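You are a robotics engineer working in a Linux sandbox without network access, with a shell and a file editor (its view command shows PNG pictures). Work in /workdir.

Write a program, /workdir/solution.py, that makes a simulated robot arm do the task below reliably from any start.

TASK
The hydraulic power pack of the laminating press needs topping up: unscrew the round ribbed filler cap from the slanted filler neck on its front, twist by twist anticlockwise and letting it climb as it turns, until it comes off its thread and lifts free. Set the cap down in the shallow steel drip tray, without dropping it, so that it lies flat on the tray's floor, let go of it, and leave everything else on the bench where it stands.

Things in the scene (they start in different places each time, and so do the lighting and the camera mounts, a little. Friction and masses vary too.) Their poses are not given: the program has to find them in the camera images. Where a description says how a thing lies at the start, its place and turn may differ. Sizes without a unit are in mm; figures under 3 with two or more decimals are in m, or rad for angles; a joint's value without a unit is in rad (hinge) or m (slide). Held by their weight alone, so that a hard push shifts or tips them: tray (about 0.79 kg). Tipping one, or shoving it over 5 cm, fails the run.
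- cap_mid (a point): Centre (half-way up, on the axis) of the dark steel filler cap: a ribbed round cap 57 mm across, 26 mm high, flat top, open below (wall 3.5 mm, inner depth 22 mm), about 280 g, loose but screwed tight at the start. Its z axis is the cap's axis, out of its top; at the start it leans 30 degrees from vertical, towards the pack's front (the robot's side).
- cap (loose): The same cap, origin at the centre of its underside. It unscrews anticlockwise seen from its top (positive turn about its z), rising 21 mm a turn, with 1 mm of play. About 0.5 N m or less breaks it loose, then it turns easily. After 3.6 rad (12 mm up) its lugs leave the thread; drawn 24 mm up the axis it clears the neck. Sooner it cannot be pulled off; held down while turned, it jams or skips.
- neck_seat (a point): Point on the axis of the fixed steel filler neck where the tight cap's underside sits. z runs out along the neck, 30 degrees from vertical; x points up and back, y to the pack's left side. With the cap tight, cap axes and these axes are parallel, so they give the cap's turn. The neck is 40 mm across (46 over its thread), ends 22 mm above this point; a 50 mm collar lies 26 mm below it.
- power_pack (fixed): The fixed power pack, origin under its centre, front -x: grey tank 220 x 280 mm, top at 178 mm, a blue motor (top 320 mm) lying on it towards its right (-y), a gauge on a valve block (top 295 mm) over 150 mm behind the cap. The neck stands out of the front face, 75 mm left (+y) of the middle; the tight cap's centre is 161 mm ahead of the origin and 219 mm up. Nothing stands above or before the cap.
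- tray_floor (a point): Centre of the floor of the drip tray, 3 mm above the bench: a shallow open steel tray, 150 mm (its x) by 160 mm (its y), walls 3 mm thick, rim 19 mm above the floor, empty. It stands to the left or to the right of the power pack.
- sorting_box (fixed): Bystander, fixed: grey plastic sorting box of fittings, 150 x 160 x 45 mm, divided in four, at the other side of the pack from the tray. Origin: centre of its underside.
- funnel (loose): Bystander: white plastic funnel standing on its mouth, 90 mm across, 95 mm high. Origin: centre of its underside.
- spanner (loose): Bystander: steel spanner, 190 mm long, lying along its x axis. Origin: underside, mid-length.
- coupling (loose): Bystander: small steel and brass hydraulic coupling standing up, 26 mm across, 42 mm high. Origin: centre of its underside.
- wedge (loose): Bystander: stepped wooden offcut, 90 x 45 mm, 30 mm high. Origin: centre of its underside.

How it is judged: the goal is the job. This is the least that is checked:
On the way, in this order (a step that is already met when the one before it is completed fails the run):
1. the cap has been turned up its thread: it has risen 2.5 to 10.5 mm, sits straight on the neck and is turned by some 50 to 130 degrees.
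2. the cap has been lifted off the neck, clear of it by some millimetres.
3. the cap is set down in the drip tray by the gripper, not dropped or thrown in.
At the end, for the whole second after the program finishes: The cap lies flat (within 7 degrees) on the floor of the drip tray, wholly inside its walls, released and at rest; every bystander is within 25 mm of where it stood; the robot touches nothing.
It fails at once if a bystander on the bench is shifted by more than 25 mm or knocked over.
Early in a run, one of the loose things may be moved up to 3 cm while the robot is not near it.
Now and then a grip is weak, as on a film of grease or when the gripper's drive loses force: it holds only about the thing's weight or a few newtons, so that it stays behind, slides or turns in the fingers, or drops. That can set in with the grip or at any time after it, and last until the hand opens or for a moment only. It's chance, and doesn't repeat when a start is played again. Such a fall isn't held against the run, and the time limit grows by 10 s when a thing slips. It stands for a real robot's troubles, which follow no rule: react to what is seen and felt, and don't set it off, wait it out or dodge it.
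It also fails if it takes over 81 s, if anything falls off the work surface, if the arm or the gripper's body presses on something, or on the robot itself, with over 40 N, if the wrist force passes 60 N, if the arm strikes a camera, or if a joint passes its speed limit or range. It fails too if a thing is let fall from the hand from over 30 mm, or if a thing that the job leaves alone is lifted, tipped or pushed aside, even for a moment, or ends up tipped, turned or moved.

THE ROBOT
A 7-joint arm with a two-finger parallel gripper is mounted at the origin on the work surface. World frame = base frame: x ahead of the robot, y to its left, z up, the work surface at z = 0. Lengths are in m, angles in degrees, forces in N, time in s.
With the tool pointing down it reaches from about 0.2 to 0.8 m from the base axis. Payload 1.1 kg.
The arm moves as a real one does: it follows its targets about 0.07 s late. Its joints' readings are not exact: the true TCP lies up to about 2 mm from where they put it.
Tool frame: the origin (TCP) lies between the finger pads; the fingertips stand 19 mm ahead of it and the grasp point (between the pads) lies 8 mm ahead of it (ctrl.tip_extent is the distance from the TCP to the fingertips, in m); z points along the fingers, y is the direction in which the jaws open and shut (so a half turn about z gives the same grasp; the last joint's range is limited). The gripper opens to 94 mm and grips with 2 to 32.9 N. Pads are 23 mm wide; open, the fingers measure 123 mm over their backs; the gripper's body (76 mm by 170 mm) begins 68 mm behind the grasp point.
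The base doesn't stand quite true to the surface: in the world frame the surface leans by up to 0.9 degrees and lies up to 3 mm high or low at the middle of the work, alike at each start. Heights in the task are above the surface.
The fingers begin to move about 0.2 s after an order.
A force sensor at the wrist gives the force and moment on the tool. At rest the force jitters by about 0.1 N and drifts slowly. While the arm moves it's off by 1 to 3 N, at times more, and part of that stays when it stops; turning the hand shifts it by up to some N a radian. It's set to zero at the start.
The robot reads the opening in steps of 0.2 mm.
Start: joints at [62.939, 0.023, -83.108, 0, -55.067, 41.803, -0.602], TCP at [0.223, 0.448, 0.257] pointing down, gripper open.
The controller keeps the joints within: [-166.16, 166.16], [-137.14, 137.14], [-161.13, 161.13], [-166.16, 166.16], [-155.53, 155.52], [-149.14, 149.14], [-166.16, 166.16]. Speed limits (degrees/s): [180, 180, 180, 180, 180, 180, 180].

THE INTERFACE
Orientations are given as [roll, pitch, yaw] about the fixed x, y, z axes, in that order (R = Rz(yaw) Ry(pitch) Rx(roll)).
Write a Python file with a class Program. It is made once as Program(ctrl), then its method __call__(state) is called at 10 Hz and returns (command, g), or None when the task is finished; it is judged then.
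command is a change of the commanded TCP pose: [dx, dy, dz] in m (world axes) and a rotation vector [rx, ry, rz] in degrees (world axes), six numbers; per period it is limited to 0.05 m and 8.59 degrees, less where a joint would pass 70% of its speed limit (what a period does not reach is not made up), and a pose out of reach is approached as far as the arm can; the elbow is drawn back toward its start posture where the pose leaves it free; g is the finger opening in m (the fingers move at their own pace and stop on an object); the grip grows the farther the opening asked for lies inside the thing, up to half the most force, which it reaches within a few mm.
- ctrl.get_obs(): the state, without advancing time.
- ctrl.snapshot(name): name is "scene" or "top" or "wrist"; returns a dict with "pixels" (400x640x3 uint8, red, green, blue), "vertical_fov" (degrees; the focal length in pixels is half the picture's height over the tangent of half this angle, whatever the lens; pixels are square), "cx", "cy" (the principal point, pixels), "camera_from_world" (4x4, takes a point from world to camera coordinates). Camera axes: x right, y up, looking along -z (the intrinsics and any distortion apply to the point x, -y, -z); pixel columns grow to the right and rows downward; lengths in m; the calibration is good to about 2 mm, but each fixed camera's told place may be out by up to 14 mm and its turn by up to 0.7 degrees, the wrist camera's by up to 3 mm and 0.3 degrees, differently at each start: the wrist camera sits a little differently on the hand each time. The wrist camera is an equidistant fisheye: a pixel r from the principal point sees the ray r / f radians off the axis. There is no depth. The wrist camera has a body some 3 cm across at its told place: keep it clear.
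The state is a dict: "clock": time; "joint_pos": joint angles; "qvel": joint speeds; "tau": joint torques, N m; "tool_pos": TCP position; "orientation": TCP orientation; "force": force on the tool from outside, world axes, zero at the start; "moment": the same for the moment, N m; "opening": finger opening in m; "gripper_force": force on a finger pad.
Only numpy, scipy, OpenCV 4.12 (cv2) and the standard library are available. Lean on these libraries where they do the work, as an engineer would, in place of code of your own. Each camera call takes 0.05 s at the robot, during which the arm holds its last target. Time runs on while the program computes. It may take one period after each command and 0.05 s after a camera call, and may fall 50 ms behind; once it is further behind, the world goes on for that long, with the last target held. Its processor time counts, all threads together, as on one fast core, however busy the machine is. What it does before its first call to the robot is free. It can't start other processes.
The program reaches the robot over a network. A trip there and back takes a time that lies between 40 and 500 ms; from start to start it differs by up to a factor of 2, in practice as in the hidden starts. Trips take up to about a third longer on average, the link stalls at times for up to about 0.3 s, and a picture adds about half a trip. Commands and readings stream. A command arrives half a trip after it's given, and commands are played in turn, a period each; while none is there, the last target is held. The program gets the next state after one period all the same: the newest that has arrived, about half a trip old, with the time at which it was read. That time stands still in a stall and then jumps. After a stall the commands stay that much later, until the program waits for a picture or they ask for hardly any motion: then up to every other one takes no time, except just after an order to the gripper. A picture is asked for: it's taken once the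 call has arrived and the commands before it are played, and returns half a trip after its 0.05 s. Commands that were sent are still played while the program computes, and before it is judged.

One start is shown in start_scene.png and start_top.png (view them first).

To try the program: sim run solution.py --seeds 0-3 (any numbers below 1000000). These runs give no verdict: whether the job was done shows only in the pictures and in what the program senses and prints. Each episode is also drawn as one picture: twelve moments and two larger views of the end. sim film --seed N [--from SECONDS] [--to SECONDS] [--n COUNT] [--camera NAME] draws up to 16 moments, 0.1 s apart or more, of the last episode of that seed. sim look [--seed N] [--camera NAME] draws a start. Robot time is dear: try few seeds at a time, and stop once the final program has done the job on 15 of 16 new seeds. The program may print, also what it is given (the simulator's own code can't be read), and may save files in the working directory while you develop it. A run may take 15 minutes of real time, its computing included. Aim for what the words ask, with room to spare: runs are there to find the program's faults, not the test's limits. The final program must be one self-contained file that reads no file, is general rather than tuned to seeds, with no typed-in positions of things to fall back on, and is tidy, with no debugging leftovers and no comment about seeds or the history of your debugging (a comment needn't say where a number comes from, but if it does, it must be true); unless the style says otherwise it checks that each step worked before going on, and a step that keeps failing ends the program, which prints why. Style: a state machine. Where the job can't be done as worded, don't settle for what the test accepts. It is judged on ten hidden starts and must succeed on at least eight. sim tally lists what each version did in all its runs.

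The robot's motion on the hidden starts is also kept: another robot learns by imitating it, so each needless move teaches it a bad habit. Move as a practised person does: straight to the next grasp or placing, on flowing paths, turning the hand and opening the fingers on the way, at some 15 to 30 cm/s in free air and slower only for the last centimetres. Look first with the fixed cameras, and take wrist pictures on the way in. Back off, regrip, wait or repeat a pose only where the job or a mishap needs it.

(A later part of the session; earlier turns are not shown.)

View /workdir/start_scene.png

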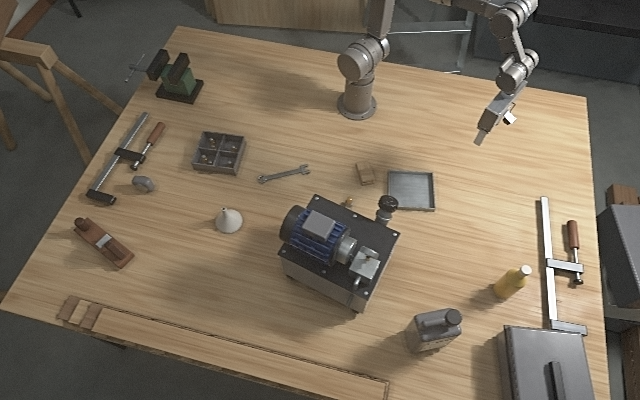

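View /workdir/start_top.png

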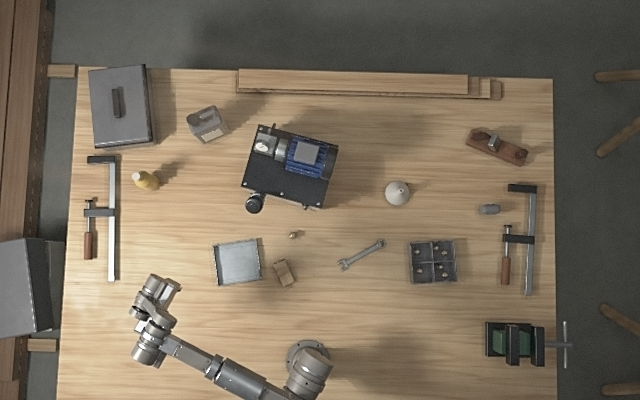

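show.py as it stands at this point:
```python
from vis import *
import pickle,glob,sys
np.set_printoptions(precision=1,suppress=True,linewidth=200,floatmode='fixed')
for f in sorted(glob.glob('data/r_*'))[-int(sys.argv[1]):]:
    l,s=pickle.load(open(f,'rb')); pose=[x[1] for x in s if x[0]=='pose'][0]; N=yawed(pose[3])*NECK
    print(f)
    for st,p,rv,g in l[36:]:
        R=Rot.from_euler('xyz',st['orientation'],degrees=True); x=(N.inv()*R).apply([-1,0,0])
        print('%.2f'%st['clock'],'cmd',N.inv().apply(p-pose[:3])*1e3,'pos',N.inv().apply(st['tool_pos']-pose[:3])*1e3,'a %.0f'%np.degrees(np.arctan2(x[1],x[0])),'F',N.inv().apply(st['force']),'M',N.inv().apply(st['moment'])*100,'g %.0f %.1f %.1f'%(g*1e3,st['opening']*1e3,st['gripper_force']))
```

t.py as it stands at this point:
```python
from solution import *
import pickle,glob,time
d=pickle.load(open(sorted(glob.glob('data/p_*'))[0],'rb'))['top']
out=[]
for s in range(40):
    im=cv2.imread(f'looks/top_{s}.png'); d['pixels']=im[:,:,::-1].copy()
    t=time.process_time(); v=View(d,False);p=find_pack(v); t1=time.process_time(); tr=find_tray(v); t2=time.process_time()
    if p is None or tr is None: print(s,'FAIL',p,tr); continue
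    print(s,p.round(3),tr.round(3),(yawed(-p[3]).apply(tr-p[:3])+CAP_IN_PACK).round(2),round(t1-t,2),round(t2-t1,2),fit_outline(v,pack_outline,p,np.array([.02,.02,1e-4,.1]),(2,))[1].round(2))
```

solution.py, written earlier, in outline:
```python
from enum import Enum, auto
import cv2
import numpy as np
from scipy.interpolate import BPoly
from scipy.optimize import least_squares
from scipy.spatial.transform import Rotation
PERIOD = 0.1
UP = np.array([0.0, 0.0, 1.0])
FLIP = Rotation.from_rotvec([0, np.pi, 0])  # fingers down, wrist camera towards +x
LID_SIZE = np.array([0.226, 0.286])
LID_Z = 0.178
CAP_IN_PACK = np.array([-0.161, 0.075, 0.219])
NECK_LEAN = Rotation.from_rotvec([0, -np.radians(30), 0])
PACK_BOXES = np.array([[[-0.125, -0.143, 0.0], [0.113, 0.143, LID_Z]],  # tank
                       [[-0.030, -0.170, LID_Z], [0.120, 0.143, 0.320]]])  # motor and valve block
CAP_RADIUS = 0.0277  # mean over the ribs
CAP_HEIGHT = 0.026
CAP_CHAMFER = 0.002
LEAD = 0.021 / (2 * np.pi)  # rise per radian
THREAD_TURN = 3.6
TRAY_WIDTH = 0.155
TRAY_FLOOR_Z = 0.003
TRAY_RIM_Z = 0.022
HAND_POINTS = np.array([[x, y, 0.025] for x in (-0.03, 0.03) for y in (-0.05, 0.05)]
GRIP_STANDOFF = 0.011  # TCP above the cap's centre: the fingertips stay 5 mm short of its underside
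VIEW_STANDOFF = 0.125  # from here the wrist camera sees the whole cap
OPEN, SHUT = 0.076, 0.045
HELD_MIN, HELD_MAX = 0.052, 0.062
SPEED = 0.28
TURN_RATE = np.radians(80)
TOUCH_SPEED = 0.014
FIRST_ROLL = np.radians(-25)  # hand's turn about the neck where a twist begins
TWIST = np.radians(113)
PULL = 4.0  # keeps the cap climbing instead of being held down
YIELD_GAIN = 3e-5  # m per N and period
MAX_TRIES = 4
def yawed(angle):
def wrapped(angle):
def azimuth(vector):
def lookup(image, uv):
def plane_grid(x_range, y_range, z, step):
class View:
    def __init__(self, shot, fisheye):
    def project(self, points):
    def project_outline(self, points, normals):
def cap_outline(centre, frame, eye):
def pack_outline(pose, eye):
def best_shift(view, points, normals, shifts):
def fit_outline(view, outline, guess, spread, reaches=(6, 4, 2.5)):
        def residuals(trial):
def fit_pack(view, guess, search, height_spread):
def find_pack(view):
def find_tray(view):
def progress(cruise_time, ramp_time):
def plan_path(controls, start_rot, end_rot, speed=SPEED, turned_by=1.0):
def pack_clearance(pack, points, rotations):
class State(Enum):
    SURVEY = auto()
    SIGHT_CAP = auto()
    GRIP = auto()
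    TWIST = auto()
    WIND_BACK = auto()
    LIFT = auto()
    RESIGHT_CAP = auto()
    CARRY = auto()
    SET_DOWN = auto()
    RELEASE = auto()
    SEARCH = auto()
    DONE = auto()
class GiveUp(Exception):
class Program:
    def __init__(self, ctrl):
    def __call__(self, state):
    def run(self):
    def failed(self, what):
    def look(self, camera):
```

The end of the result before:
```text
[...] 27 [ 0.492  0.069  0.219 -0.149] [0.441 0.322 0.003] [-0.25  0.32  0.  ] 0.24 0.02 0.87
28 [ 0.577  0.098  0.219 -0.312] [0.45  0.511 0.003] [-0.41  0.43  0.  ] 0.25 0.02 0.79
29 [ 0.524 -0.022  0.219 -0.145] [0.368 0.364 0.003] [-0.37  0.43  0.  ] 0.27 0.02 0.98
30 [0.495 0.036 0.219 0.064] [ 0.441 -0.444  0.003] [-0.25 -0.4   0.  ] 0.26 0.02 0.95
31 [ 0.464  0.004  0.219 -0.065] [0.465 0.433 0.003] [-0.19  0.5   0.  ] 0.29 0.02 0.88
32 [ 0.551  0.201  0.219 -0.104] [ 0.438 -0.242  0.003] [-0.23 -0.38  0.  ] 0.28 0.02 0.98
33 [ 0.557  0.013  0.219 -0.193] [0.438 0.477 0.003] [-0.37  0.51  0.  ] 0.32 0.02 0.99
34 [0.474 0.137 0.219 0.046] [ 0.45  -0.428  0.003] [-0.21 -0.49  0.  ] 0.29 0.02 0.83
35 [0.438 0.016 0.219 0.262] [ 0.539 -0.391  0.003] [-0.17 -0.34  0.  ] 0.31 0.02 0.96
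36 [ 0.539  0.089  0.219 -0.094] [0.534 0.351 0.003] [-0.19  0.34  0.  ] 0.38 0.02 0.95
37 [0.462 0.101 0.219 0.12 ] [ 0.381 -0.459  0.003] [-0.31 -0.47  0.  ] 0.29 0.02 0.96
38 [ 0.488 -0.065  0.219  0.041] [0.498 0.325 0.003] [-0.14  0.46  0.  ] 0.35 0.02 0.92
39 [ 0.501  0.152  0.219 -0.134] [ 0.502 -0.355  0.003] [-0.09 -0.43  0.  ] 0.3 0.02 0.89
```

```bash
cd /workdir; cat > show.py <<'E'
from solution import *
import pickle,glob,sys
np.set_printoptions(precision=1,suppress=True,linewidth=200,floatmode='fixed')
l,s=pickle.load(open(sys.argv[1],'rb')); t0,t1=map(float,sys.argv[2:4]); k=int(sys.argv[4]) if len(sys.argv)>4 else 1
for e in l[::k]:
    st=e['st']; pose=e['pack']
    if not t0<=st['clock']<=t1: continue
    N=yawed(pose[3])*NECK_LEAN; o=pose[:3]
    if e['name'] not in('twist','grip','lift','wind_back','sight_cap','resight_cap'): N=yawed(0); o=0
    R=Rotation.from_euler('xyz',st['orientation'],degrees=True); x=(N.inv()*R).apply([-1,0,0])
    print('%.2f'%st['clock'],e['name'][:6],'c',N.inv().apply(e['pos']-o)*1e3,'p',N.inv().apply(st['tool_pos']-o)*1e3,'a%.0f'%np.degrees(azimuth(x)),'F',N.inv().apply(st['force']-e['free']),'M%.2f'%N.inv().apply(st['moment'])[2],'g%.0f %.1f %.0f'%(e['g']*1e3,st['opening']*1e3,st['gripper_force']),'%.1f'%(e['note']*1e3))
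E
cat solution.py wrap.txt > dev.py; sim run dev.py --seeds 2-5
```

```text
seed 2: ran (19.13 s, 0.12 s of it while the program computed)
  peaks (forces smoothed over 0.04 s; joint_speed as a share of its limit): {'wrist_N': 16.65, 'joint_speed': 0.37}
  printed:
    data/s_0.544_-0.019.pkl tray [ 0.39870587 -0.32082352  0.003     ] err [-0.01506698 -0.00101287 -0.00780903]
seed 3: ran (19.8 s, 0.34 s of it while the program computed)
  peaks (forces smoothed over 0.04 s; joint_speed as a share of its limit): {'wrist_N': 16.06, 'joint_speed': 0.37}
  printed:
    data/s_0.477_0.090.pkl tray [ 0.48  -0.412  0.003] err [ 0.00039982  0.01566383 -0.00468741]
seed 4: ran (18.49 s, 0.18 s of it while the program computed)
  peaks (forces smoothed over 0.04 s; joint_speed as a share of its limit): {'wrist_N': 18.53, 'joint_speed': 0.37}
  printed:
    data/s_0.572_0.055.pkl tray [0.596 0.346 0.003] err [ 1.55844773e-02  3.24950223e-05 -1.09020134e-02]
seed 5: ran (19.5 s, 0.3 s of it while the program computed)
  peaks (forces smoothed over 0.04 s; joint_speed as a share of its limit): {'wrist_N': 18.44, 'joint_speed': 0.37}
  printed:
    data/s_0.577_0.212.pkl tray [ 0.45908109 -0.33551352  0.003     ] err [ 0.00326672  0.00264685 -0.00750731]
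seed 2 drawn, picture: /workdir/pics/film_12_2.png
seed 3 drawn, picture: /workdir/pics/film_12_3.png
seed 4 drawn, picture: /workdir/pics/film_12_4.png
seed 5 drawn, picture: /workdir/pics/film_12_5.png
4 run
```

```bash
cd /workdir; python3 show.py data/s_0.572_0.055.pkl 3.5 20
```

View /workdir/pics/film_12_5.png

```bash
cd /workdir; cat > plot.py <<'E'
from solution import *
import pickle,glob,sys,os
fs=sorted(glob.glob('data/s_*'),key=os.path.getmtime)[-int(sys.argv[1]):]
rows=[];ims=[]
for f in fs:
    l,s=pickle.load(open(f,'rb')); im=np.full((220,1500,3),255,np.uint8)
    T=max(20,l[-1]['st']['clock']); t=np.array([e['st']['clock'] for e in l])/T*1490
    N=yawed(l[-1]['pack'][3])*NECK_LEAN
    F=N.inv().apply([e['st']['force']-e['free'] for e in l]); M=N.inv().apply([e['st']['moment'] for e in l])[:,2]
    for y in(-20,-10,0,10,20): cv2.line(im,(0,110-y*5),(1500,110-y*5),(200,200,200))
    for y,c in((F[:,2],(0,0,255)),(np.hypot(F[:,0],F[:,1]),(0,160,0)),(-M*50,(255,0,0)),(np.array([e['note']*2e3 for e in l]),(0,0,0)),(np.array([e['st']['gripper_force'] for e in l]),(0,180,255))):
        cv2.polylines(im,[np.c_[t,110-y*5].astype(np.int32)],False,c,1,cv2.LINE_AA)
    for i,e in enumerate(l):
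        if i==0 or e['name']!=l[i-1]['name']: cv2.line(im,(int(t[i]),0),(int(t[i]),220),(200,200,200)); cv2.putText(im,e['name'][:7],(int(t[i]),212),0,.4,(0,0,0))
    cv2.putText(im,f,(0,12),0,.45,(0,0,0)); rows.append(im); ims.append([x for x in s if x[0]=='wrist'][-1][1]['pixels'][:,:,::-1])
    sd=[e for e in l if e['name']=='release']
    if sd: print(f,'release at',sd[0]['st']['tool_pos'].round(4),'capz',l[-1]['pack'][2].round(4),'j7',min(e['st']['joint_pos'][6] for e in l).round(),max(e['st']['joint_pos'][6] for e in l).round(),'setdown s',sum(e['name']=='set_down' for e in l)/10)
cv2.imwrite('m.png',np.vstack(rows))
while len(ims)%3: ims.append(ims[0]*0)
cv2.imwrite('m2.png',np.vstack([np.hstack(ims[i:i+3]) for i in range(0,len(ims),3)]))
E
python3 plot.py 4
```

View /workdir/m.png

View /workdir/m2.png

```text
3.58 sight_ c [-0.4 -0.2 51.4] p [-1.5 -1.0 83.5] a-25 F [ 1.1  1.6 -0.0] M0.01 g76 76.0 0 0.0
3.69 sight_ c [-0.1 -0.0 38.9] p [-0.6 -0.4 68.9] a-25 F [-0.4  0.8 -0.2] M0.02 g76 76.0 0 0.0
3.78 sight_ c [-0.0 -0.0 27.7] p [-0.0 -0.1 57.4] a-25 F [ 0.1  1.8 -0.1] M0.01 g76 76.0 0 0.0
3.89 sight_ c [-0.0 -0.0 18.7] p [ 0.3  0.2 43.8] a-25 F [-0.9  1.0 -0.7] M-0.00 g76 76.0 0 0.0
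3.97 sight_ c [-0.0 -0.0 13.0] p [ 0.3  0.2 34.8] a-25 F [-0.4  0.1 -1.0] M0.01 g76 76.0 0 0.0
3.97 sight_ c [-0.0 -0.0 11.0] p [ 0.3  0.2 34.8] a-25 F [-0.4  0.1 -1.0] M0.01 g76 76.0 0 0.0
4.20 grip c [-0.0 -0.0 11.0] p [-0.7 -0.3 17.8] a-25 F [-0.2  0.8 -0.5] M0.01 g45 76.0 0 0.0
4.30 grip c [-0.0 -0.0 11.0] p [ 0.3  0.2 17.7] a-25 F [0.0 0.0 0.0] M0.01 g45 76.0 0 0.0
4.40 grip c [-0.0 -0.0 11.0] p [ 1.8  0.8 14.4] a-25 F [0.0 0.0 0.0] M0.01 g45 76.0 0 0.0
4.49 grip c [-0.0 -0.0 11.0] p [ 0.6  0.2 11.8] a-25 F [0.0 0.0 0.0] M0.00 g45 76.0 0 0.0
4.59 grip c [-0.0 -0.0 11.0] p [ 0.5  0.2 11.5] a-25 F [0.0 0.0 0.0] M-0.00 g45 76.0 0 0.0
4.68 grip c [-0.0 -0.0 11.0] p [ 0.7  0.3 11.5] a-25 F [0.0 0.0 0.0] M0.01 g45 69.1 0 0.0
4.79 twist c [-0.0 -0.2 11.5] p [ 0.3 -0.6 11.3] a-25 F [-1.6 -5.2  6.5] M0.04 g45 57.4 16 0.0
4.89 twist c [-0.1 -0.3 12.3] p [ 0.3 -0.6 11.3] a-25 F [-1.9 -4.5  6.0] M0.04 g45 57.4 16 0.0
5.00 twist c [-0.2 -0.4 13.3] p [ 0.3 -0.6 11.3] a-25 F [-1.8 -4.5  6.0] M0.05 g45 57.4 16 0.0
5.09 twist c [-0.2 -0.5 14.4] p [ 0.3 -0.6 11.3] a-25 F [-2.2 -4.0  6.1] M-0.14 g45 57.4 16 -0.0
5.18 twist c [-0.3 -0.6 15.6] p [ 0.3 -0.6 11.3] a-23 F [-2.5 -3.1  7.9] M-0.17 g45 57.4 16 -0.1
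5.29 twist c [-0.4 -0.7 16.9] p [ 0.4 -0.4 11.5] a-19 F [-1.8 -2.6 13.6] M-0.13 g45 57.4 16 -0.2
5.39 twist c [-0.4 -0.8 17.8] p [ 0.4 -0.2 11.6] a-14 F [-2.8 -2.5 14.3] M-0.12 g45 57.4 16 -0.4
5.49 twist c [-0.5 -0.9 18.5] p [ 0.3 -0.2 12.0] a-7 F [-1.5 -2.0  5.3] M-0.06 g45 57.4 16 -0.4
5.59 twist c [-0.5 -0.8 19.0] p [-0.1 -0.4 12.2] a-1 F [-0.7  0.2 -0.3] M-0.00 g45 57.4 16 -0.5
5.69 twist c [-0.5 -0.9 19.4] p [-0.8 -0.6 12.6] a6 F [-0.4 -0.7 -1.4] M0.00 g45 57.4 16 -0.5
5.78 twist c [-0.5 -0.9 19.8] p [-1.1 -0.8 13.2] a12 F [-1.0 -0.7 -2.5] M0.00 g45 57.4 16 -0.3
5.88 twist c [-0.6 -0.9 20.2] p [-1.2 -1.0 13.6] a19 F [-1.3 -1.6 -3.6] M0.00 g45 57.4 16 -0.3
5.99 twist c [-0.6 -1.0 20.6] p [-1.3 -1.3 13.9] a26 F [ 0.5 -1.8 -3.7] M-0.01 g45 57.4 16 -0.3
6.10 twist c [-0.5 -1.1 21.0] p [-1.3 -1.5 14.3] a33 F [ 1.1 -2.1 -3.5] M-0.01 g45 57.4 16 -0.4
6.19 twist c [-0.5 -1.2 21.4] p [-1.3 -1.8 14.7] a39 F [ 1.9 -3.4 -3.1] M-0.03 g45 57.4 16 -0.4
6.30 twist c [-0.4 -1.3 21.9] p [-1.3 -2.0 15.1] a46 F [ 3.6 -6.0 -3.3] M-0.04 g45 57.4 16 -0.4
6.39 twist c [-0.2 -1.6 22.2] p [-1.2 -2.2 15.4] a52 F [ 6.1 -7.7 -4.1] M-0.06 g45 57.4 16 -0.4
6.50 twist c [ 0.0 -1.8 22.6] p [-1.1 -2.4 15.8] a59 F [ 6.5 -8.3 -3.7] M-0.07 g45 57.4 16 -0.4
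6.60 twist c [ 0.2 -2.0 22.8] p [-0.7 -2.3 16.2] a66 F [ 7.6 -7.8 -3.1] M-0.06 g45 57.4 16 -0.4
6.64 twist c [ 0.5 -2.3 22.9] p [-0.6 -2.2 16.4] a69 F [ 7.9 -7.7 -2.5] M-0.05 g45 57.4 16 -0.4
6.79 wind_b c [ 0.5 -2.3 22.9] p [-0.2 -2.0 16.8] a78 F [ 5.8 -4.7 -2.6] M-0.04 g76 57.4 16 -0.6
6.88 wind_b c [ 0.5 -2.3 22.9] p [-0.1 -2.0 17.0] a83 F [ 7.8 -3.6 -2.1] M-0.04 g76 57.4 16 -0.6
7.30 wind_b c [ 0.5 -2.3 22.9] p [-2.7 -1.6 17.0] a88 F [ 1.3 -0.7  0.3] M0.00 g76 67.1 0 -0.6
7.40 wind_b c [ 0.4 -2.2 22.7] p [-3.5 -2.0 17.8] a88 F [ 0.3 -0.7  0.4] M-0.01 g76 74.8 0 -0.6
7.48 wind_b c [ 0.4 -2.2 22.5] p [-2.6 -2.1 19.3] a88 F [-0.1 -1.3  0.6] M-0.00 g76 75.8 0 -0.6
7.60 wind_b c [ 0.3 -2.1 22.2] p [-1.0 -1.8 21.2] a85 F [ 0.4 -0.5  1.0] M0.01 g76 76.0 0 -0.6
7.69 wind_b c [ 0.3 -2.1 21.9] p [-1.0 -2.0 21.4] a82 F [ 0.4 -0.6  0.8] M0.01 g76 76.0 0 -0.6
7.81 wind_b c [ 0.2 -2.0 21.6] p [-1.3 -2.2 21.5] a75 F [ 0.5 -0.9 -0.8] M0.01 g76 76.0 0 -0.6
7.91 wind_b c [ 0.2 -2.0 21.3] p [-1.6 -2.3 21.5] a69 F [-0.2  0.6  0.5] M-0.00 g76 76.0 0 -0.6
7.98 wind_b c [ 0.1 -1.9 21.0] p [-1.2 -2.1 21.5] a64 F [-0.8  0.3  0.2] M0.02 g76 76.0 0 -0.6
8.09 wind_b c [ 0.1 -1.8 20.7] p [-0.7 -1.8 21.6] a57 F [-0.8 -2.0 -0.6] M0.02 g76 76.0 0 -0.6
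8.21 wind_b c [ 0.0 -1.8 20.4] p [-0.2 -1.5 21.7] a50 F [ 0.7 -0.9 -0.3] M0.00 g76 76.0 0 -0.6
8.28 wind_b c [-0.0 -1.7 20.1] p [ 0.1 -1.3 21.7] a45 F [0.3 0.0 0.8] M0.02 g76 76.0 0 -0.6
8.40 wind_b c [-0.1 -1.6 19.8] p [ 0.5 -1.0 21.8] a38 F [-1.6 -0.6  0.4] M-0.00 g76 76.0 0 -0.6
8.50 wind_b c [-0.2 -1.6 19.5] p [ 0.9 -0.7 21.9] a31 F [-1.9 -0.8  0.9] M0.02 g76 76.0 0 -0.6
8.61 wind_b c [-0.2 -1.5 19.2] p [ 1.3 -0.5 21.9] a24 F [-0.6 -1.4 -0.1] M0.01 g76 76.0 0 -0.6
8.70 wind_b c [-0.3 -1.4 18.9] p [ 1.6 -0.2 22.0] a18 F [-0.2 -0.2  0.1] M0.01 g76 76.0 0 -0.6
8.81 wind_b c [-0.3 -1.4 18.6] p [ 2.0 -0.0 22.1] a11 F [ 0.1 -0.1  0.3] M0.01 g76 76.0 0 -0.6
8.89 wind_b c [-0.4 -1.3 18.3] p [ 2.3  0.2 22.1] a6 F [0.3 0.8 0.5] M0.01 g76 76.0 0 -0.6
9.00 wind_b c [-0.4 -1.3 18.0] p [ 2.6  0.4 22.2] a-2 F [-0.1 -0.0 -0.5] M0.01 g76 76.0 0 -0.6
9.10 wind_b c [-0.5 -1.2 17.8] p [ 2.9  0.6 22.2] a-8 F [ 1.2 -0.4  1.2] M0.01 g76 76.0 0 -0.6
9.20 wind_b c [-0.5 -1.2 17.6] p [ 2.4  0.5 21.8] a-14 F [-0.4  0.3  1.5] M0.02 g76 76.0 0 -0.6
9.30 wind_b c [-0.5 -1.2 17.6] p [ 2.4  0.6 21.6] a-19 F [0.3 0.1 0.1] M0.01 g76 76.0 0 -0.6
9.40 grip c [-0.5 -1.2 17.6] p [ 2.4  0.7 21.6] a-23 F [-0.4  0.4  0.6] M-0.00 g45 76.0 0 -0.6
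9.49 grip c [-0.5 -1.2 17.6] p [ 2.4  0.7 21.5] a-25 F [0.0 0.0 0.0] M0.01 g45 76.0 0 -0.6
9.60 grip c [-0.5 -1.2 17.6] p [ 2.2 -0.2 20.7] a-25 F [0.0 0.0 0.0] M-0.00 g45 76.0 0 -0.6
9.70 grip c [-0.5 -1.2 17.6] p [ 1.6 -0.9 19.9] a-25 F [0.0 0.0 0.0] M0.01 g45 75.2 0 -0.6
9.80 grip c [-0.5 -1.2 17.6] p [ 1.2 -1.3 19.5] a-25 F [ 0.2 -0.2 -0.3] M0.01 g45 60.4 0 -0.6
9.91 twist c [-0.5 -1.2 17.9] p [ 1.0 -1.4 19.4] a-25 F [-0.3  0.4  1.6] M-0.01 g45 58.0 16 -0.6
10.00 twist c [-0.5 -1.2 18.6] p [ 1.0 -1.4 19.4] a-25 F [-0.4  0.3  1.7] M0.01 g45 58.0 16 -0.0
10.09 twist c [-0.6 -1.2 19.5] p [ 1.1 -1.7 19.4] a-25 F [-2.0  0.1  2.9] M-0.02 g45 58.0 16 -0.0
10.20 twist c [-0.6 -1.1 20.7] p [ 1.3 -1.8 19.4] a-22 F [-1.4  1.1  7.2] M-0.06 g45 58.0 16 -0.1
10.31 twist c [-0.7 -1.1 22.0] p [ 1.4 -1.8 19.6] a-17 F [-1.9 -0.8 13.6] M-0.11 g45 58.0 16 -0.3
10.40 twist c [-0.8 -1.2 23.5] p [ 1.6 -1.8 19.8] a-11 F [-2.8 -0.2 19.6] M-0.15 g45 58.0 16 -0.4
10.50 twist c [-0.8 -1.2 24.3] p [ 1.6 -2.1 20.3] a-5 F [-1.0 -0.7 11.5] M-0.10 g45 58.0 16 -0.3
10.59 twist c [-0.8 -1.2 25.0] p [ 1.3 -2.0 20.8] a1 F [1.0 0.2 4.8] M-0.07 g45 58.0 16 -0.1
10.71 twist c [-0.7 -1.1 25.5] p [ 1.1 -1.6 21.4] a9 F [2.7 1.5 2.6] M-0.05 g45 58.0 16 -0.0
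10.80 twist c [-0.6 -1.1 26.1] p [ 1.0 -1.4 21.7] a15 F [3.3 1.8 2.5] M-0.06 g45 58.0 16 -0.0
10.89 twist c [-0.5 -1.0 26.8] p [ 0.9 -1.3 22.0] a21 F [2.1 3.5 4.2] M-0.04 g45 58.0 16 -0.1
10.99 twist c [-0.4 -0.8 27.4] p [ 0.7 -1.2 22.3] a28 F [2.5 5.2 4.2] M-0.07 g45 58.0 16 -0.1
11.10 twist c [-0.4 -0.6 28.1] p [ 0.4 -1.1 22.7] a35 F [1.8 5.3 5.3] M-0.07 g45 58.0 16 -0.2
11.20 twist c [-0.3 -0.5 28.7] p [ 0.1 -1.1 23.0] a42 F [2.3 3.9 3.7] M-0.06 g45 58.0 16 -0.2
11.30 twist c [-0.3 -0.4 29.3] p [-0.1 -1.1 23.4] a48 F [2.2 3.9 3.1] M-0.05 g45 58.0 16 -0.2
11.41 twist c [-0.2 -0.3 29.8] p [-0.2 -1.3 23.9] a55 F [2.3 3.8 1.5] M-0.06 g45 58.0 16 -0.2
11.50 twist c [-0.1 -0.2 30.3] p [-0.2 -1.4 24.3] a61 F [3.9 3.2 0.0] M-0.05 g45 58.0 16 -0.1
11.60 twist c [ 0.0 -0.1 30.8] p [-0.2 -1.5 24.8] a68 F [2.6 2.3 0.7] M-0.06 g45 58.0 16 -0.1
11.69 twist c [ 0.1 -0.1 31.1] p [-0.2 -1.6 25.2] a74 F [3.3 2.1 1.1] M-0.07 g45 58.0 16 0.0
11.80 twist c [ 0.2 -0.0 31.4] p [-0.1 -1.7 25.6] a80 F [4.2 1.6 0.7] M-0.07 g45 58.0 16 0.0
11.90 lift c [ 0.3 -0.0 32.4] p [-0.1 -1.7 25.9] a85 F [3.4 0.2 1.9] M-0.05 g45 58.0 16 0.1
12.00 lift c [ 0.4  0.0 34.4] p [-0.1 -1.8 26.1] a87 F [3.8 0.7 0.8] M-0.07 g45 58.0 16 0.1
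12.08 lift c [ 0.6  0.1 37.4] p [-0.1 -1.7 26.7] a88 F [ 4.5  1.8 -4.3] M-0.02 g45 58.0 16 0.1
12.20 lift c [ 0.7  0.1 41.4] p [-0.1 -1.7 28.7] a88 F [ 3.7  1.3 -4.0] M-0.00 g45 58.0 16 0.1
12.30 lift c [ 0.7  0.1 46.4] p [-0.4 -1.9 31.1] a88 F [ 1.8  0.4 -3.3] M0.00 g45 58.0 16 0.1
12.40 lift c [ 0.7  0.1 51.4] p [-1.8 -2.8 34.8] a88 F [-0.9 -0.7 -2.0] M-0.00 g45 58.0 16 0.1
12.49 carry c [545.7  61.8 256.2] p [550.4  57.2 240.6] a74 F [-0.6 -1.5 -3.2] M0.00 g45 58.0 16 0.1
12.59 carry c [541.8  66.5 265.1] p [549.0  59.1 246.0] a74 F [-0.4  0.2 -2.9] M0.01 g45 58.0 16 0.1
12.70 carry c [539.7  79.9 274.9] p [547.1  60.7 252.6] a74 F [-0.5 -0.4 -2.3] M-0.00 g45 58.0 16 0.1
12.80 carry c [541.2 100.3 280.5] p [545.0  62.1 257.2] a74 F [ 0.0 -1.5 -3.5] M-0.02 g45 58.0 16 0.1
12.90 carry c [545.4 123.6 281.4] p [540.8  66.9 265.7] a74 F [-0.5 -2.2 -3.1] M-0.05 g45 58.0 16 0.1
13.01 carry c [550.7 146.8 278.8] p [539.7  81.2 281.4] a74 F [-0.0 -1.4 -0.6] M-0.04 g45 58.0 16 0.1
13.10 carry c [556.6 169.5 273.9] p [541.7 100.0 288.4] a74 F [-0.5 -0.2 -1.7] M-0.01 g45 58.0 16 0.1
13.21 carry c [562.7 191.5 266.9] p [545.0 124.7 288.3] a74 F [ 0.8  0.5 -3.1] M0.01 g45 58.0 16 0.1
13.29 carry c [569.0 213.0 258.3] p [548.5 143.9 285.1] a74 F [-0.5  1.3 -2.9] M-0.00 g45 58.0 16 0.1
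13.40 carry c [575.3 233.7 248.1] p [555.0 168.7 279.7] a74 F [-1.8  0.5 -2.6] M-0.00 g45 58.0 16 0.1
13.49 carry c [581.5 253.6 236.3] p [560.7 189.1 273.5] a74 F [-0.9 -0.8 -1.8] M0.00 g45 58.0 16 0.1
13.60 carry c [587.4 272.5 222.9] p [567.6 212.4 264.3] a74 F [-1.1 -0.8 -3.0] M-0.00 g45 58.0 16 0.1
13.71 carry c [593.1 290.1 207.7] p [574.5 235.0 253.3] a74 F [-1.2 -0.4 -2.6] M-0.00 g45 58.0 16 0.1
13.80 carry c [598.3 306.0 190.6] p [580.3 253.2 242.5] a74 F [-0.5 -1.9 -2.6] M-0.00 g45 58.0 16 0.1
13.90 carry c [602.8 319.7 171.5] p [586.4 272.3 229.2] a74 F [ 0.0  0.1 -2.8] M-0.00 g45 58.0 16 0.1
14.00 carry c [606.4 330.6 150.5] p [592.2 290.0 214.1] a74 F [-0.7  0.5 -1.3] M0.00 g45 58.0 16 0.1
14.10 carry c [609.0 338.2 127.9] p [597.6 306.1 197.1] a74 F [ 1.0  1.4 -3.0] M0.00 g45 58.0 16 0.1
14.21 carry c [610.5 342.8 104.5] p [602.6 321.0 176.4] a74 F [ 0.1 -0.9 -1.8] M0.00 g45 58.0 16 0.1
14.31 carry c [611.3 345.1  81.0] p [606.1 332.0 155.3] a74 F [-0.5  0.0 -3.7] M-0.00 g45 58.0 16 0.1
14.41 carry c [611.5 345.8  59.7] p [607.5 341.7 132.7] a74 F [ 1.0 -2.3 -1.7] M-0.01 g45 58.0 16 0.1
14.49 carry c [611.6 346.0  42.7] p [607.3 348.5 113.2] a74 F [-0.9 -2.3 -0.1] M-0.01 g45 58.0 16 0.1
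14.60 carry c [611.6 346.0  31.9] p [607.3 352.3  87.7] a74 F [-0.6 -1.4 -2.0] M-0.02 g45 58.0 16 0.1
14.70 carry c [611.6 346.0  28.1] p [610.2 353.4  68.5] a74 F [-1.4 -0.1 -3.2] M-0.01 g45 58.0 16 0.1
14.78 set_do c [611.6 346.0  26.7] p [612.8 352.8  54.2] a74 F [ 0.2 -1.5 -3.1] M0.01 g45 58.0 16 0.1
14.90 set_do c [611.6 346.0  25.3] p [611.7 349.4  37.1] a74 F [ 0.5 -0.5 -4.6] M-0.01 g45 58.0 16 0.1
15.01 set_do c [611.6 346.0  23.9] p [611.6 347.6  30.5] a74 F [-0.2 -1.3 -2.8] M0.01 g45 58.0 16 0.1
15.11 set_do c [611.6 346.0  22.5] p [612.4 347.1  29.2] a74 F [-0.3 -1.1 -2.5] M0.00 g45 58.0 16 0.1
15.20 set_do c [611.6 346.0  21.1] p [612.6 346.8  27.9] a74 F [ 0.1 -1.2 -2.3] M0.01 g45 58.0 16 0.1
15.30 set_do c [611.6 346.0  19.7] p [612.4 346.5  25.9] a74 F [ 0.3 -0.6 -2.6] M-0.01 g45 58.0 16 0.1
15.39 set_do c [611.6 346.0  18.3] p [611.9 346.7  24.0] a74 F [ 0.0 -1.1 -2.0] M-0.00 g45 58.0 16 0.1
15.50 set_do c [611.6 346.0  16.9] p [611.8 346.6  22.1] a74 F [-0.4 -0.7 -2.2] M-0.00 g45 58.0 16 0.1
15.60 releas c [611.6 346.0  21.3] p [611.8 346.6  21.3] a74 F [-1.3 -1.5  4.3] M0.03 g72 58.0 19 0.1
15.70 releas c [611.6 346.0  21.3] p [611.8 346.6  21.3] a74 F [-2.6 -2.5  9.1] M0.07 g72 58.0 21 0.1
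15.80 releas c [611.6 346.0  21.3] p [611.8 346.6  21.3] a74 F [-2.8 -2.6 13.1] M0.10 g72 58.0 23 0.1
15.91 releas c [611.6 346.0  21.3] p [611.8 346.6  21.3] a74 F [-2.8 -2.6 13.1] M0.09 g72 58.0 23 0.1
15.98 releas c [611.6 346.0  24.9] p [613.0 346.7  21.4] a74 F [ 4.2 -4.6  9.7] M0.06 g72 62.6 5 0.1
16.11 releas c [611.6 346.0  34.9] p [613.8 346.7  21.5] a74 F [ 3.5 -2.0 10.2] M-0.02 g72 71.3 5 0.1
16.20 releas c [611.6 346.0  49.9] p [613.8 346.6  21.5] a74 F [ 3.5 -1.9 10.2] M-0.03 g72 71.9 5 0.1
16.30 releas c [611.6 346.0  67.4] p [613.7 346.6  21.6] a74 F [ 2.0 -0.7  1.4] M-0.02 g72 71.9 1 0.1
16.41 releas c [611.6 346.0  85.2] p [608.2 343.6  26.1] a74 F [-1.2 -0.9 -1.6] M-0.00 g72 72.1 0 0.1
16.51 releas c [611.6 346.0 102.8] p [609.2 344.2  43.9] a74 F [-0.3 -0.4 -0.5] M-0.02 g72 72.1 0 0.1
16.60 releas c [611.6 346.0 117.7] p [611.4 345.4  65.1] a74 F [ 0.8 -4.0 -0.6] M-0.02 g72 72.1 0 0.1
16.70 releas c [611.6 346.0 127.8] p [612.4 346.0  86.2] a74 F [ 1.7 -1.5 -0.5] M-0.01 g72 72.1 0 0.1
16.81 releas c [611.6 346.0 131.3] p [612.5 346.1 105.9] a74 F [-0.7 -0.3  1.0] M-0.01 g72 72.1 0 0.1
16.90 end c [611.6 346.0 131.3] p [612.6 346.1 119.5] a74 F [-0.5 -0.4  1.4] M0.00 g72 72.1 0 0.1
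```

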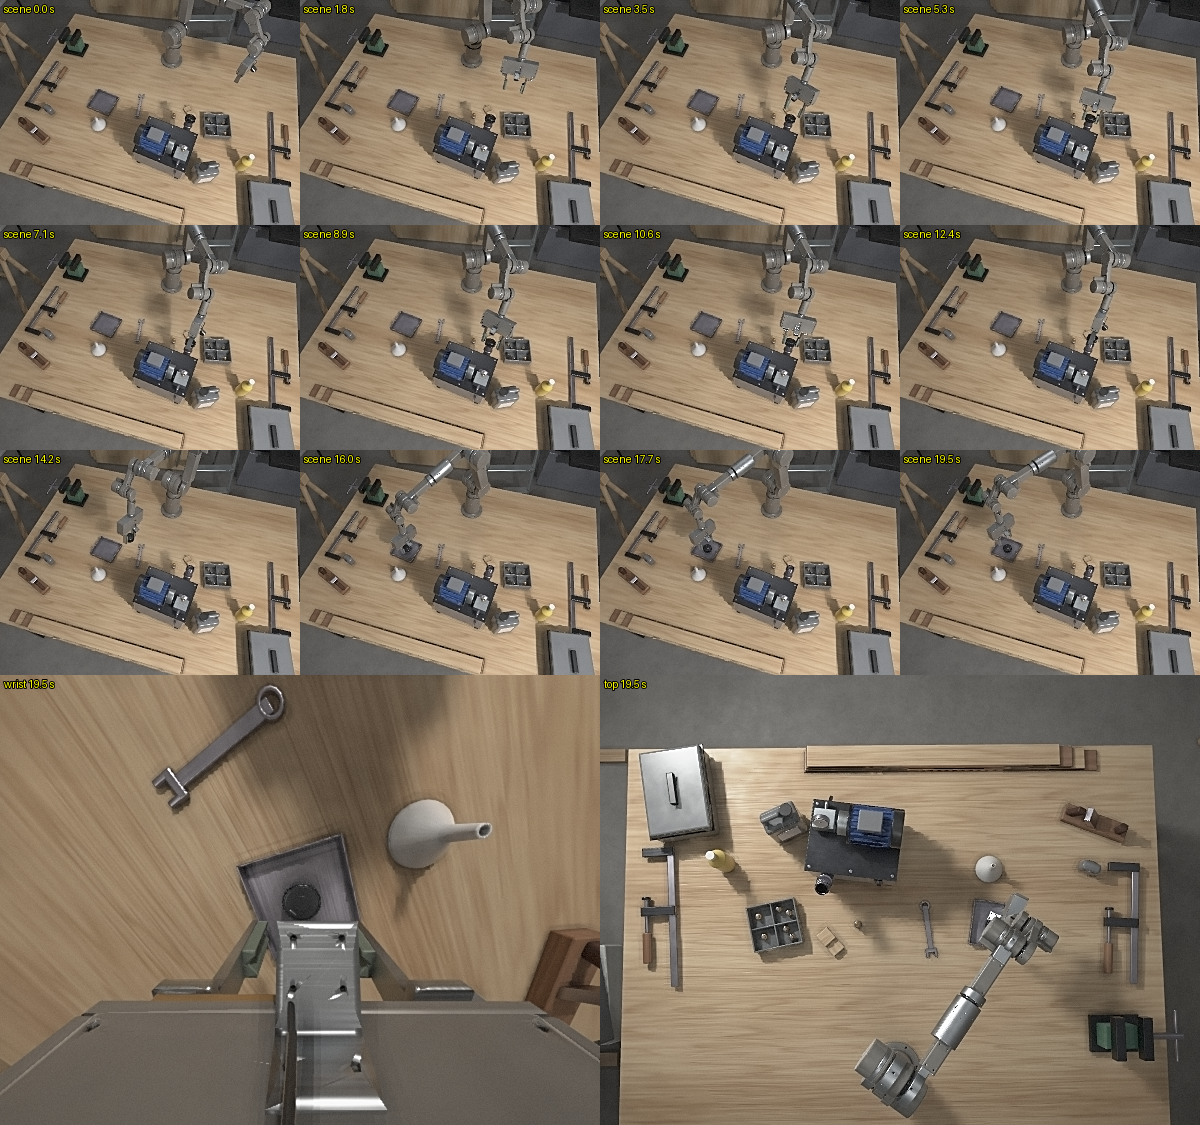

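```text
data/s_0.572_0.055.pkl release at [0.6118 0.3466 0.0213] capz 0.2081 j7 -55.0 61.0 setdown s 0.8
data/s_0.544_-0.019.pkl release at [ 0.3839 -0.3215  0.021 ] capz 0.2112 j7 -102.0 47.0 setdown s 1.0
data/s_0.577_0.212.pkl release at [ 0.4627 -0.3326  0.0193] capz 0.2115 j7 -101.0 70.0 setdown s 1.2
data/s_0.477_0.090.pkl release at [ 0.4807 -0.3965  0.0213] capz 0.2143 j7 -104.0 40.0 setdown s 1.4
```

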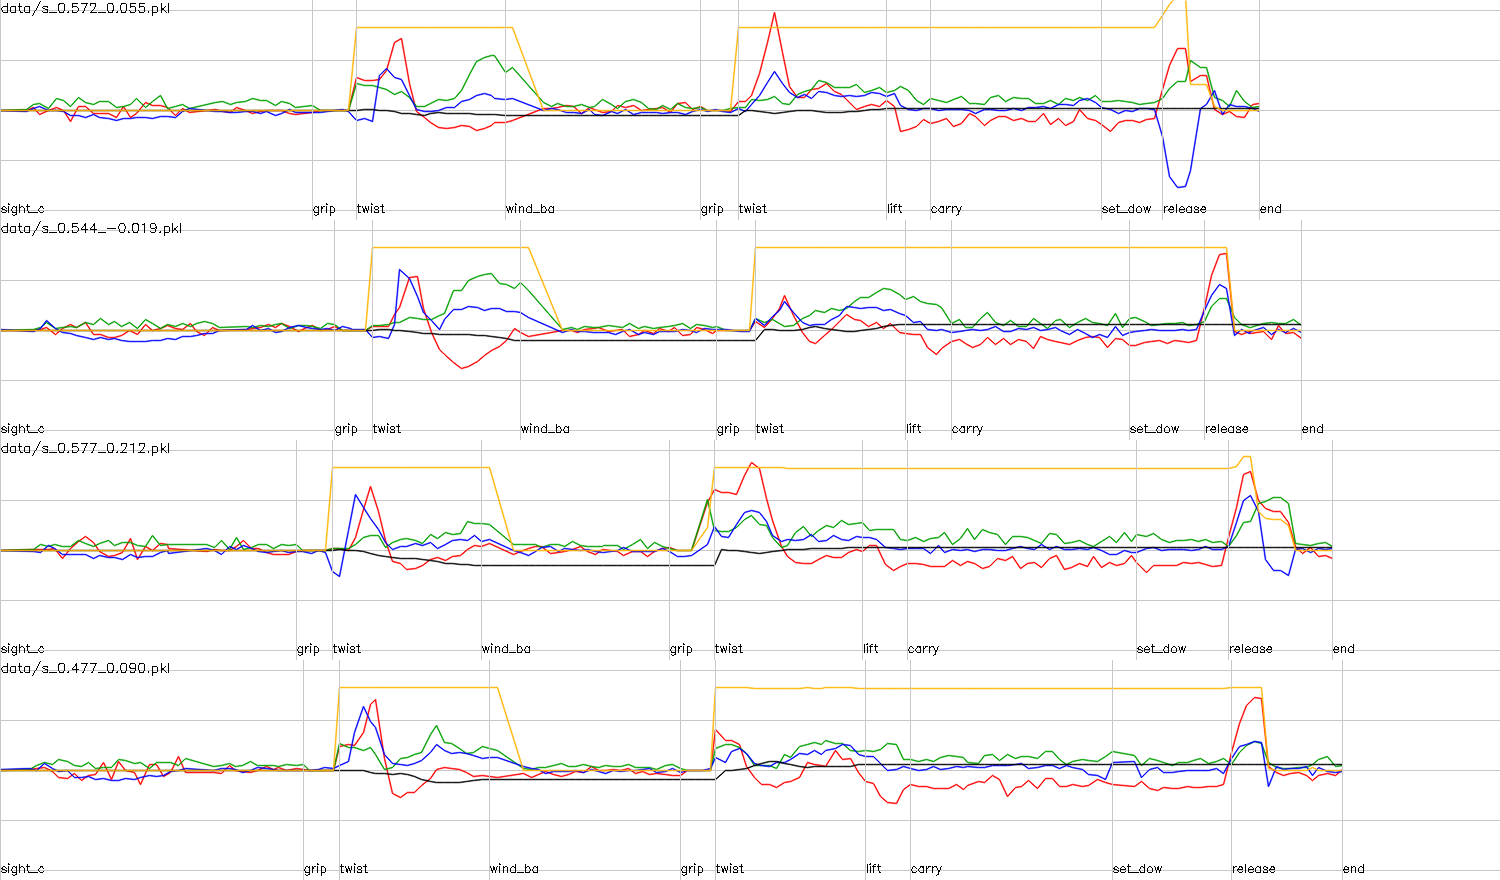

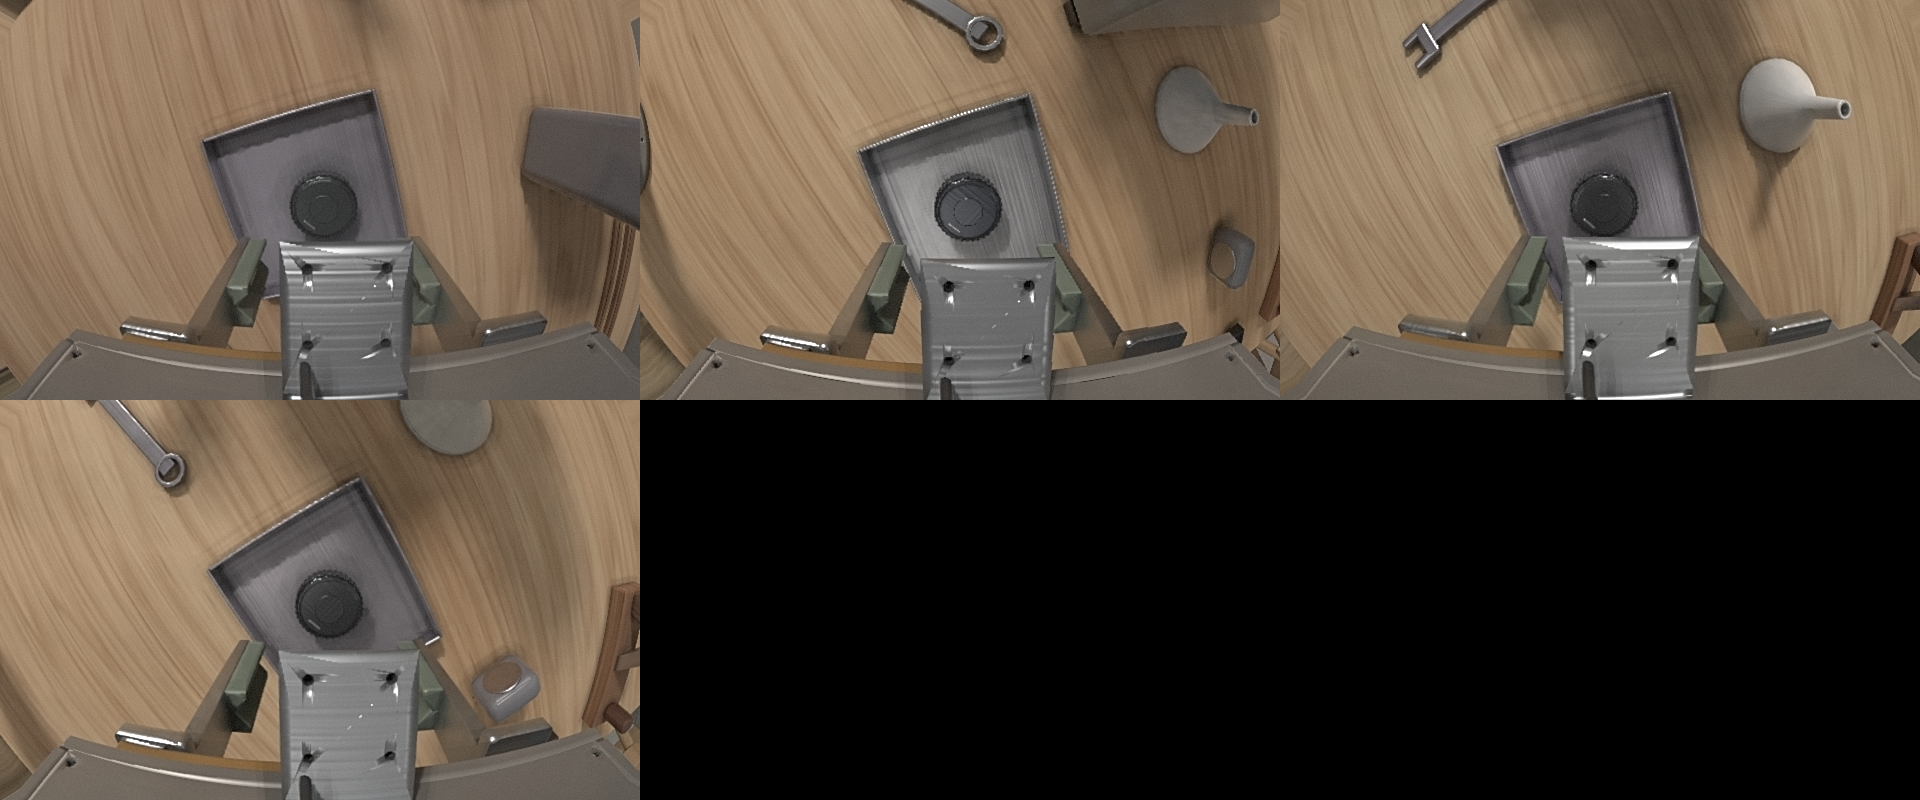

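```bash
cd /workdir; cat > t.py <<'E'
import solution as S
from solution import *
import pickle,glob
np.set_printoptions(precision=1,suppress=True,linewidth=200)
L=LID_SIZE.copy(); sc=[1e3,1e3,1e3,57.3,1e3,1e3,1e3]; A=[];B=[]
def o(q,eye):
    S.LID_SIZE=q[4:6]; S.CAP_RADIUS=q[6]; r=pack_outline(q,eye); S.LID_SIZE=L; S.CAP_RADIUS=.0277; return r
for f in sorted(glob.glob('data/[qs]_*')):
    l,s=pickle.load(open(f,'rb')); v=View(s[0][1],False); p=find_pack(v)
    a,_=fit_outline(v,o,np.r_[p,L,.0277],np.array([.02,.02,1e-4,.1,.02,.02,.002]),(2,2))
    w=View(s[1][1],True); p=fit_pack(w,p,.048,.006); p0=p[2]
    p[:3]+=(p[:3]-w.eye)*((.2175-p[2])/(p[2]-w.eye[2]))
    b,sh=fit_outline(w,o,np.r_[p,.224,.281,.0272],np.array([.02,.02,1e-4,.1,.02,.02,.002]),(3,2,2))
    print(a*sc,round(p0*1e3,1),b*sc,round(sh,2)); A.append(a*sc);B.append(b*sc)
print(np.mean(A,0),np.mean(B,0))
E
python3 t.py
```

```text
[461.7 -14.3 219.   15.7 224.9 278.9  25.8] 211.3 [472.5 -35.6 217.5  16.1 230.4 281.1  27.2] 0.88
[559.  -17.4 219.  -14.3 225.  281.6  26.1] 210.9 [542.4 -18.7 217.5 -14.1 227.3 280.   26.9] 0.97
[475.6  74.6 219.    2.3 224.2 280.3  26. ] 214.4 [475.5  89.6 217.5   2.8 227.4 283.   27.2] 0.98
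[524.3  44.5 219.  -17.4 224.6 282.   26.2] 212.3 [516.3  44.8 217.5 -16.3 228.1 281.2  27.3] 0.96
[475.6  74.6 219.    2.3 224.2 280.3  26. ] 214.3 [475.7  89.6 217.5   2.7 227.4 283.2  27.2] 0.95
[559.  -17.4 219.  -14.3 225.  281.6  26.1] 211.2 [542.7 -18.8 217.5 -14.1 227.6 279.7  26.9] 0.93
[556.1  55.2 219.  -15.  226.9 278.9  26.2] 208.1 [569.   54.7 217.5 -14.1 230.2 280.   27. ] 0.92
[573.6 209.9 219.   -8.2 227.8 277.8  26.3] 211.5 [575.5 211.7 217.5  -7.5 229.5 280.2  27.1] 0.95
[523.1  51.2 219.   -6.1 225.3 280.2  26.1] [521.2  52.2 217.5  -5.6 228.5 281.   27.1]
```

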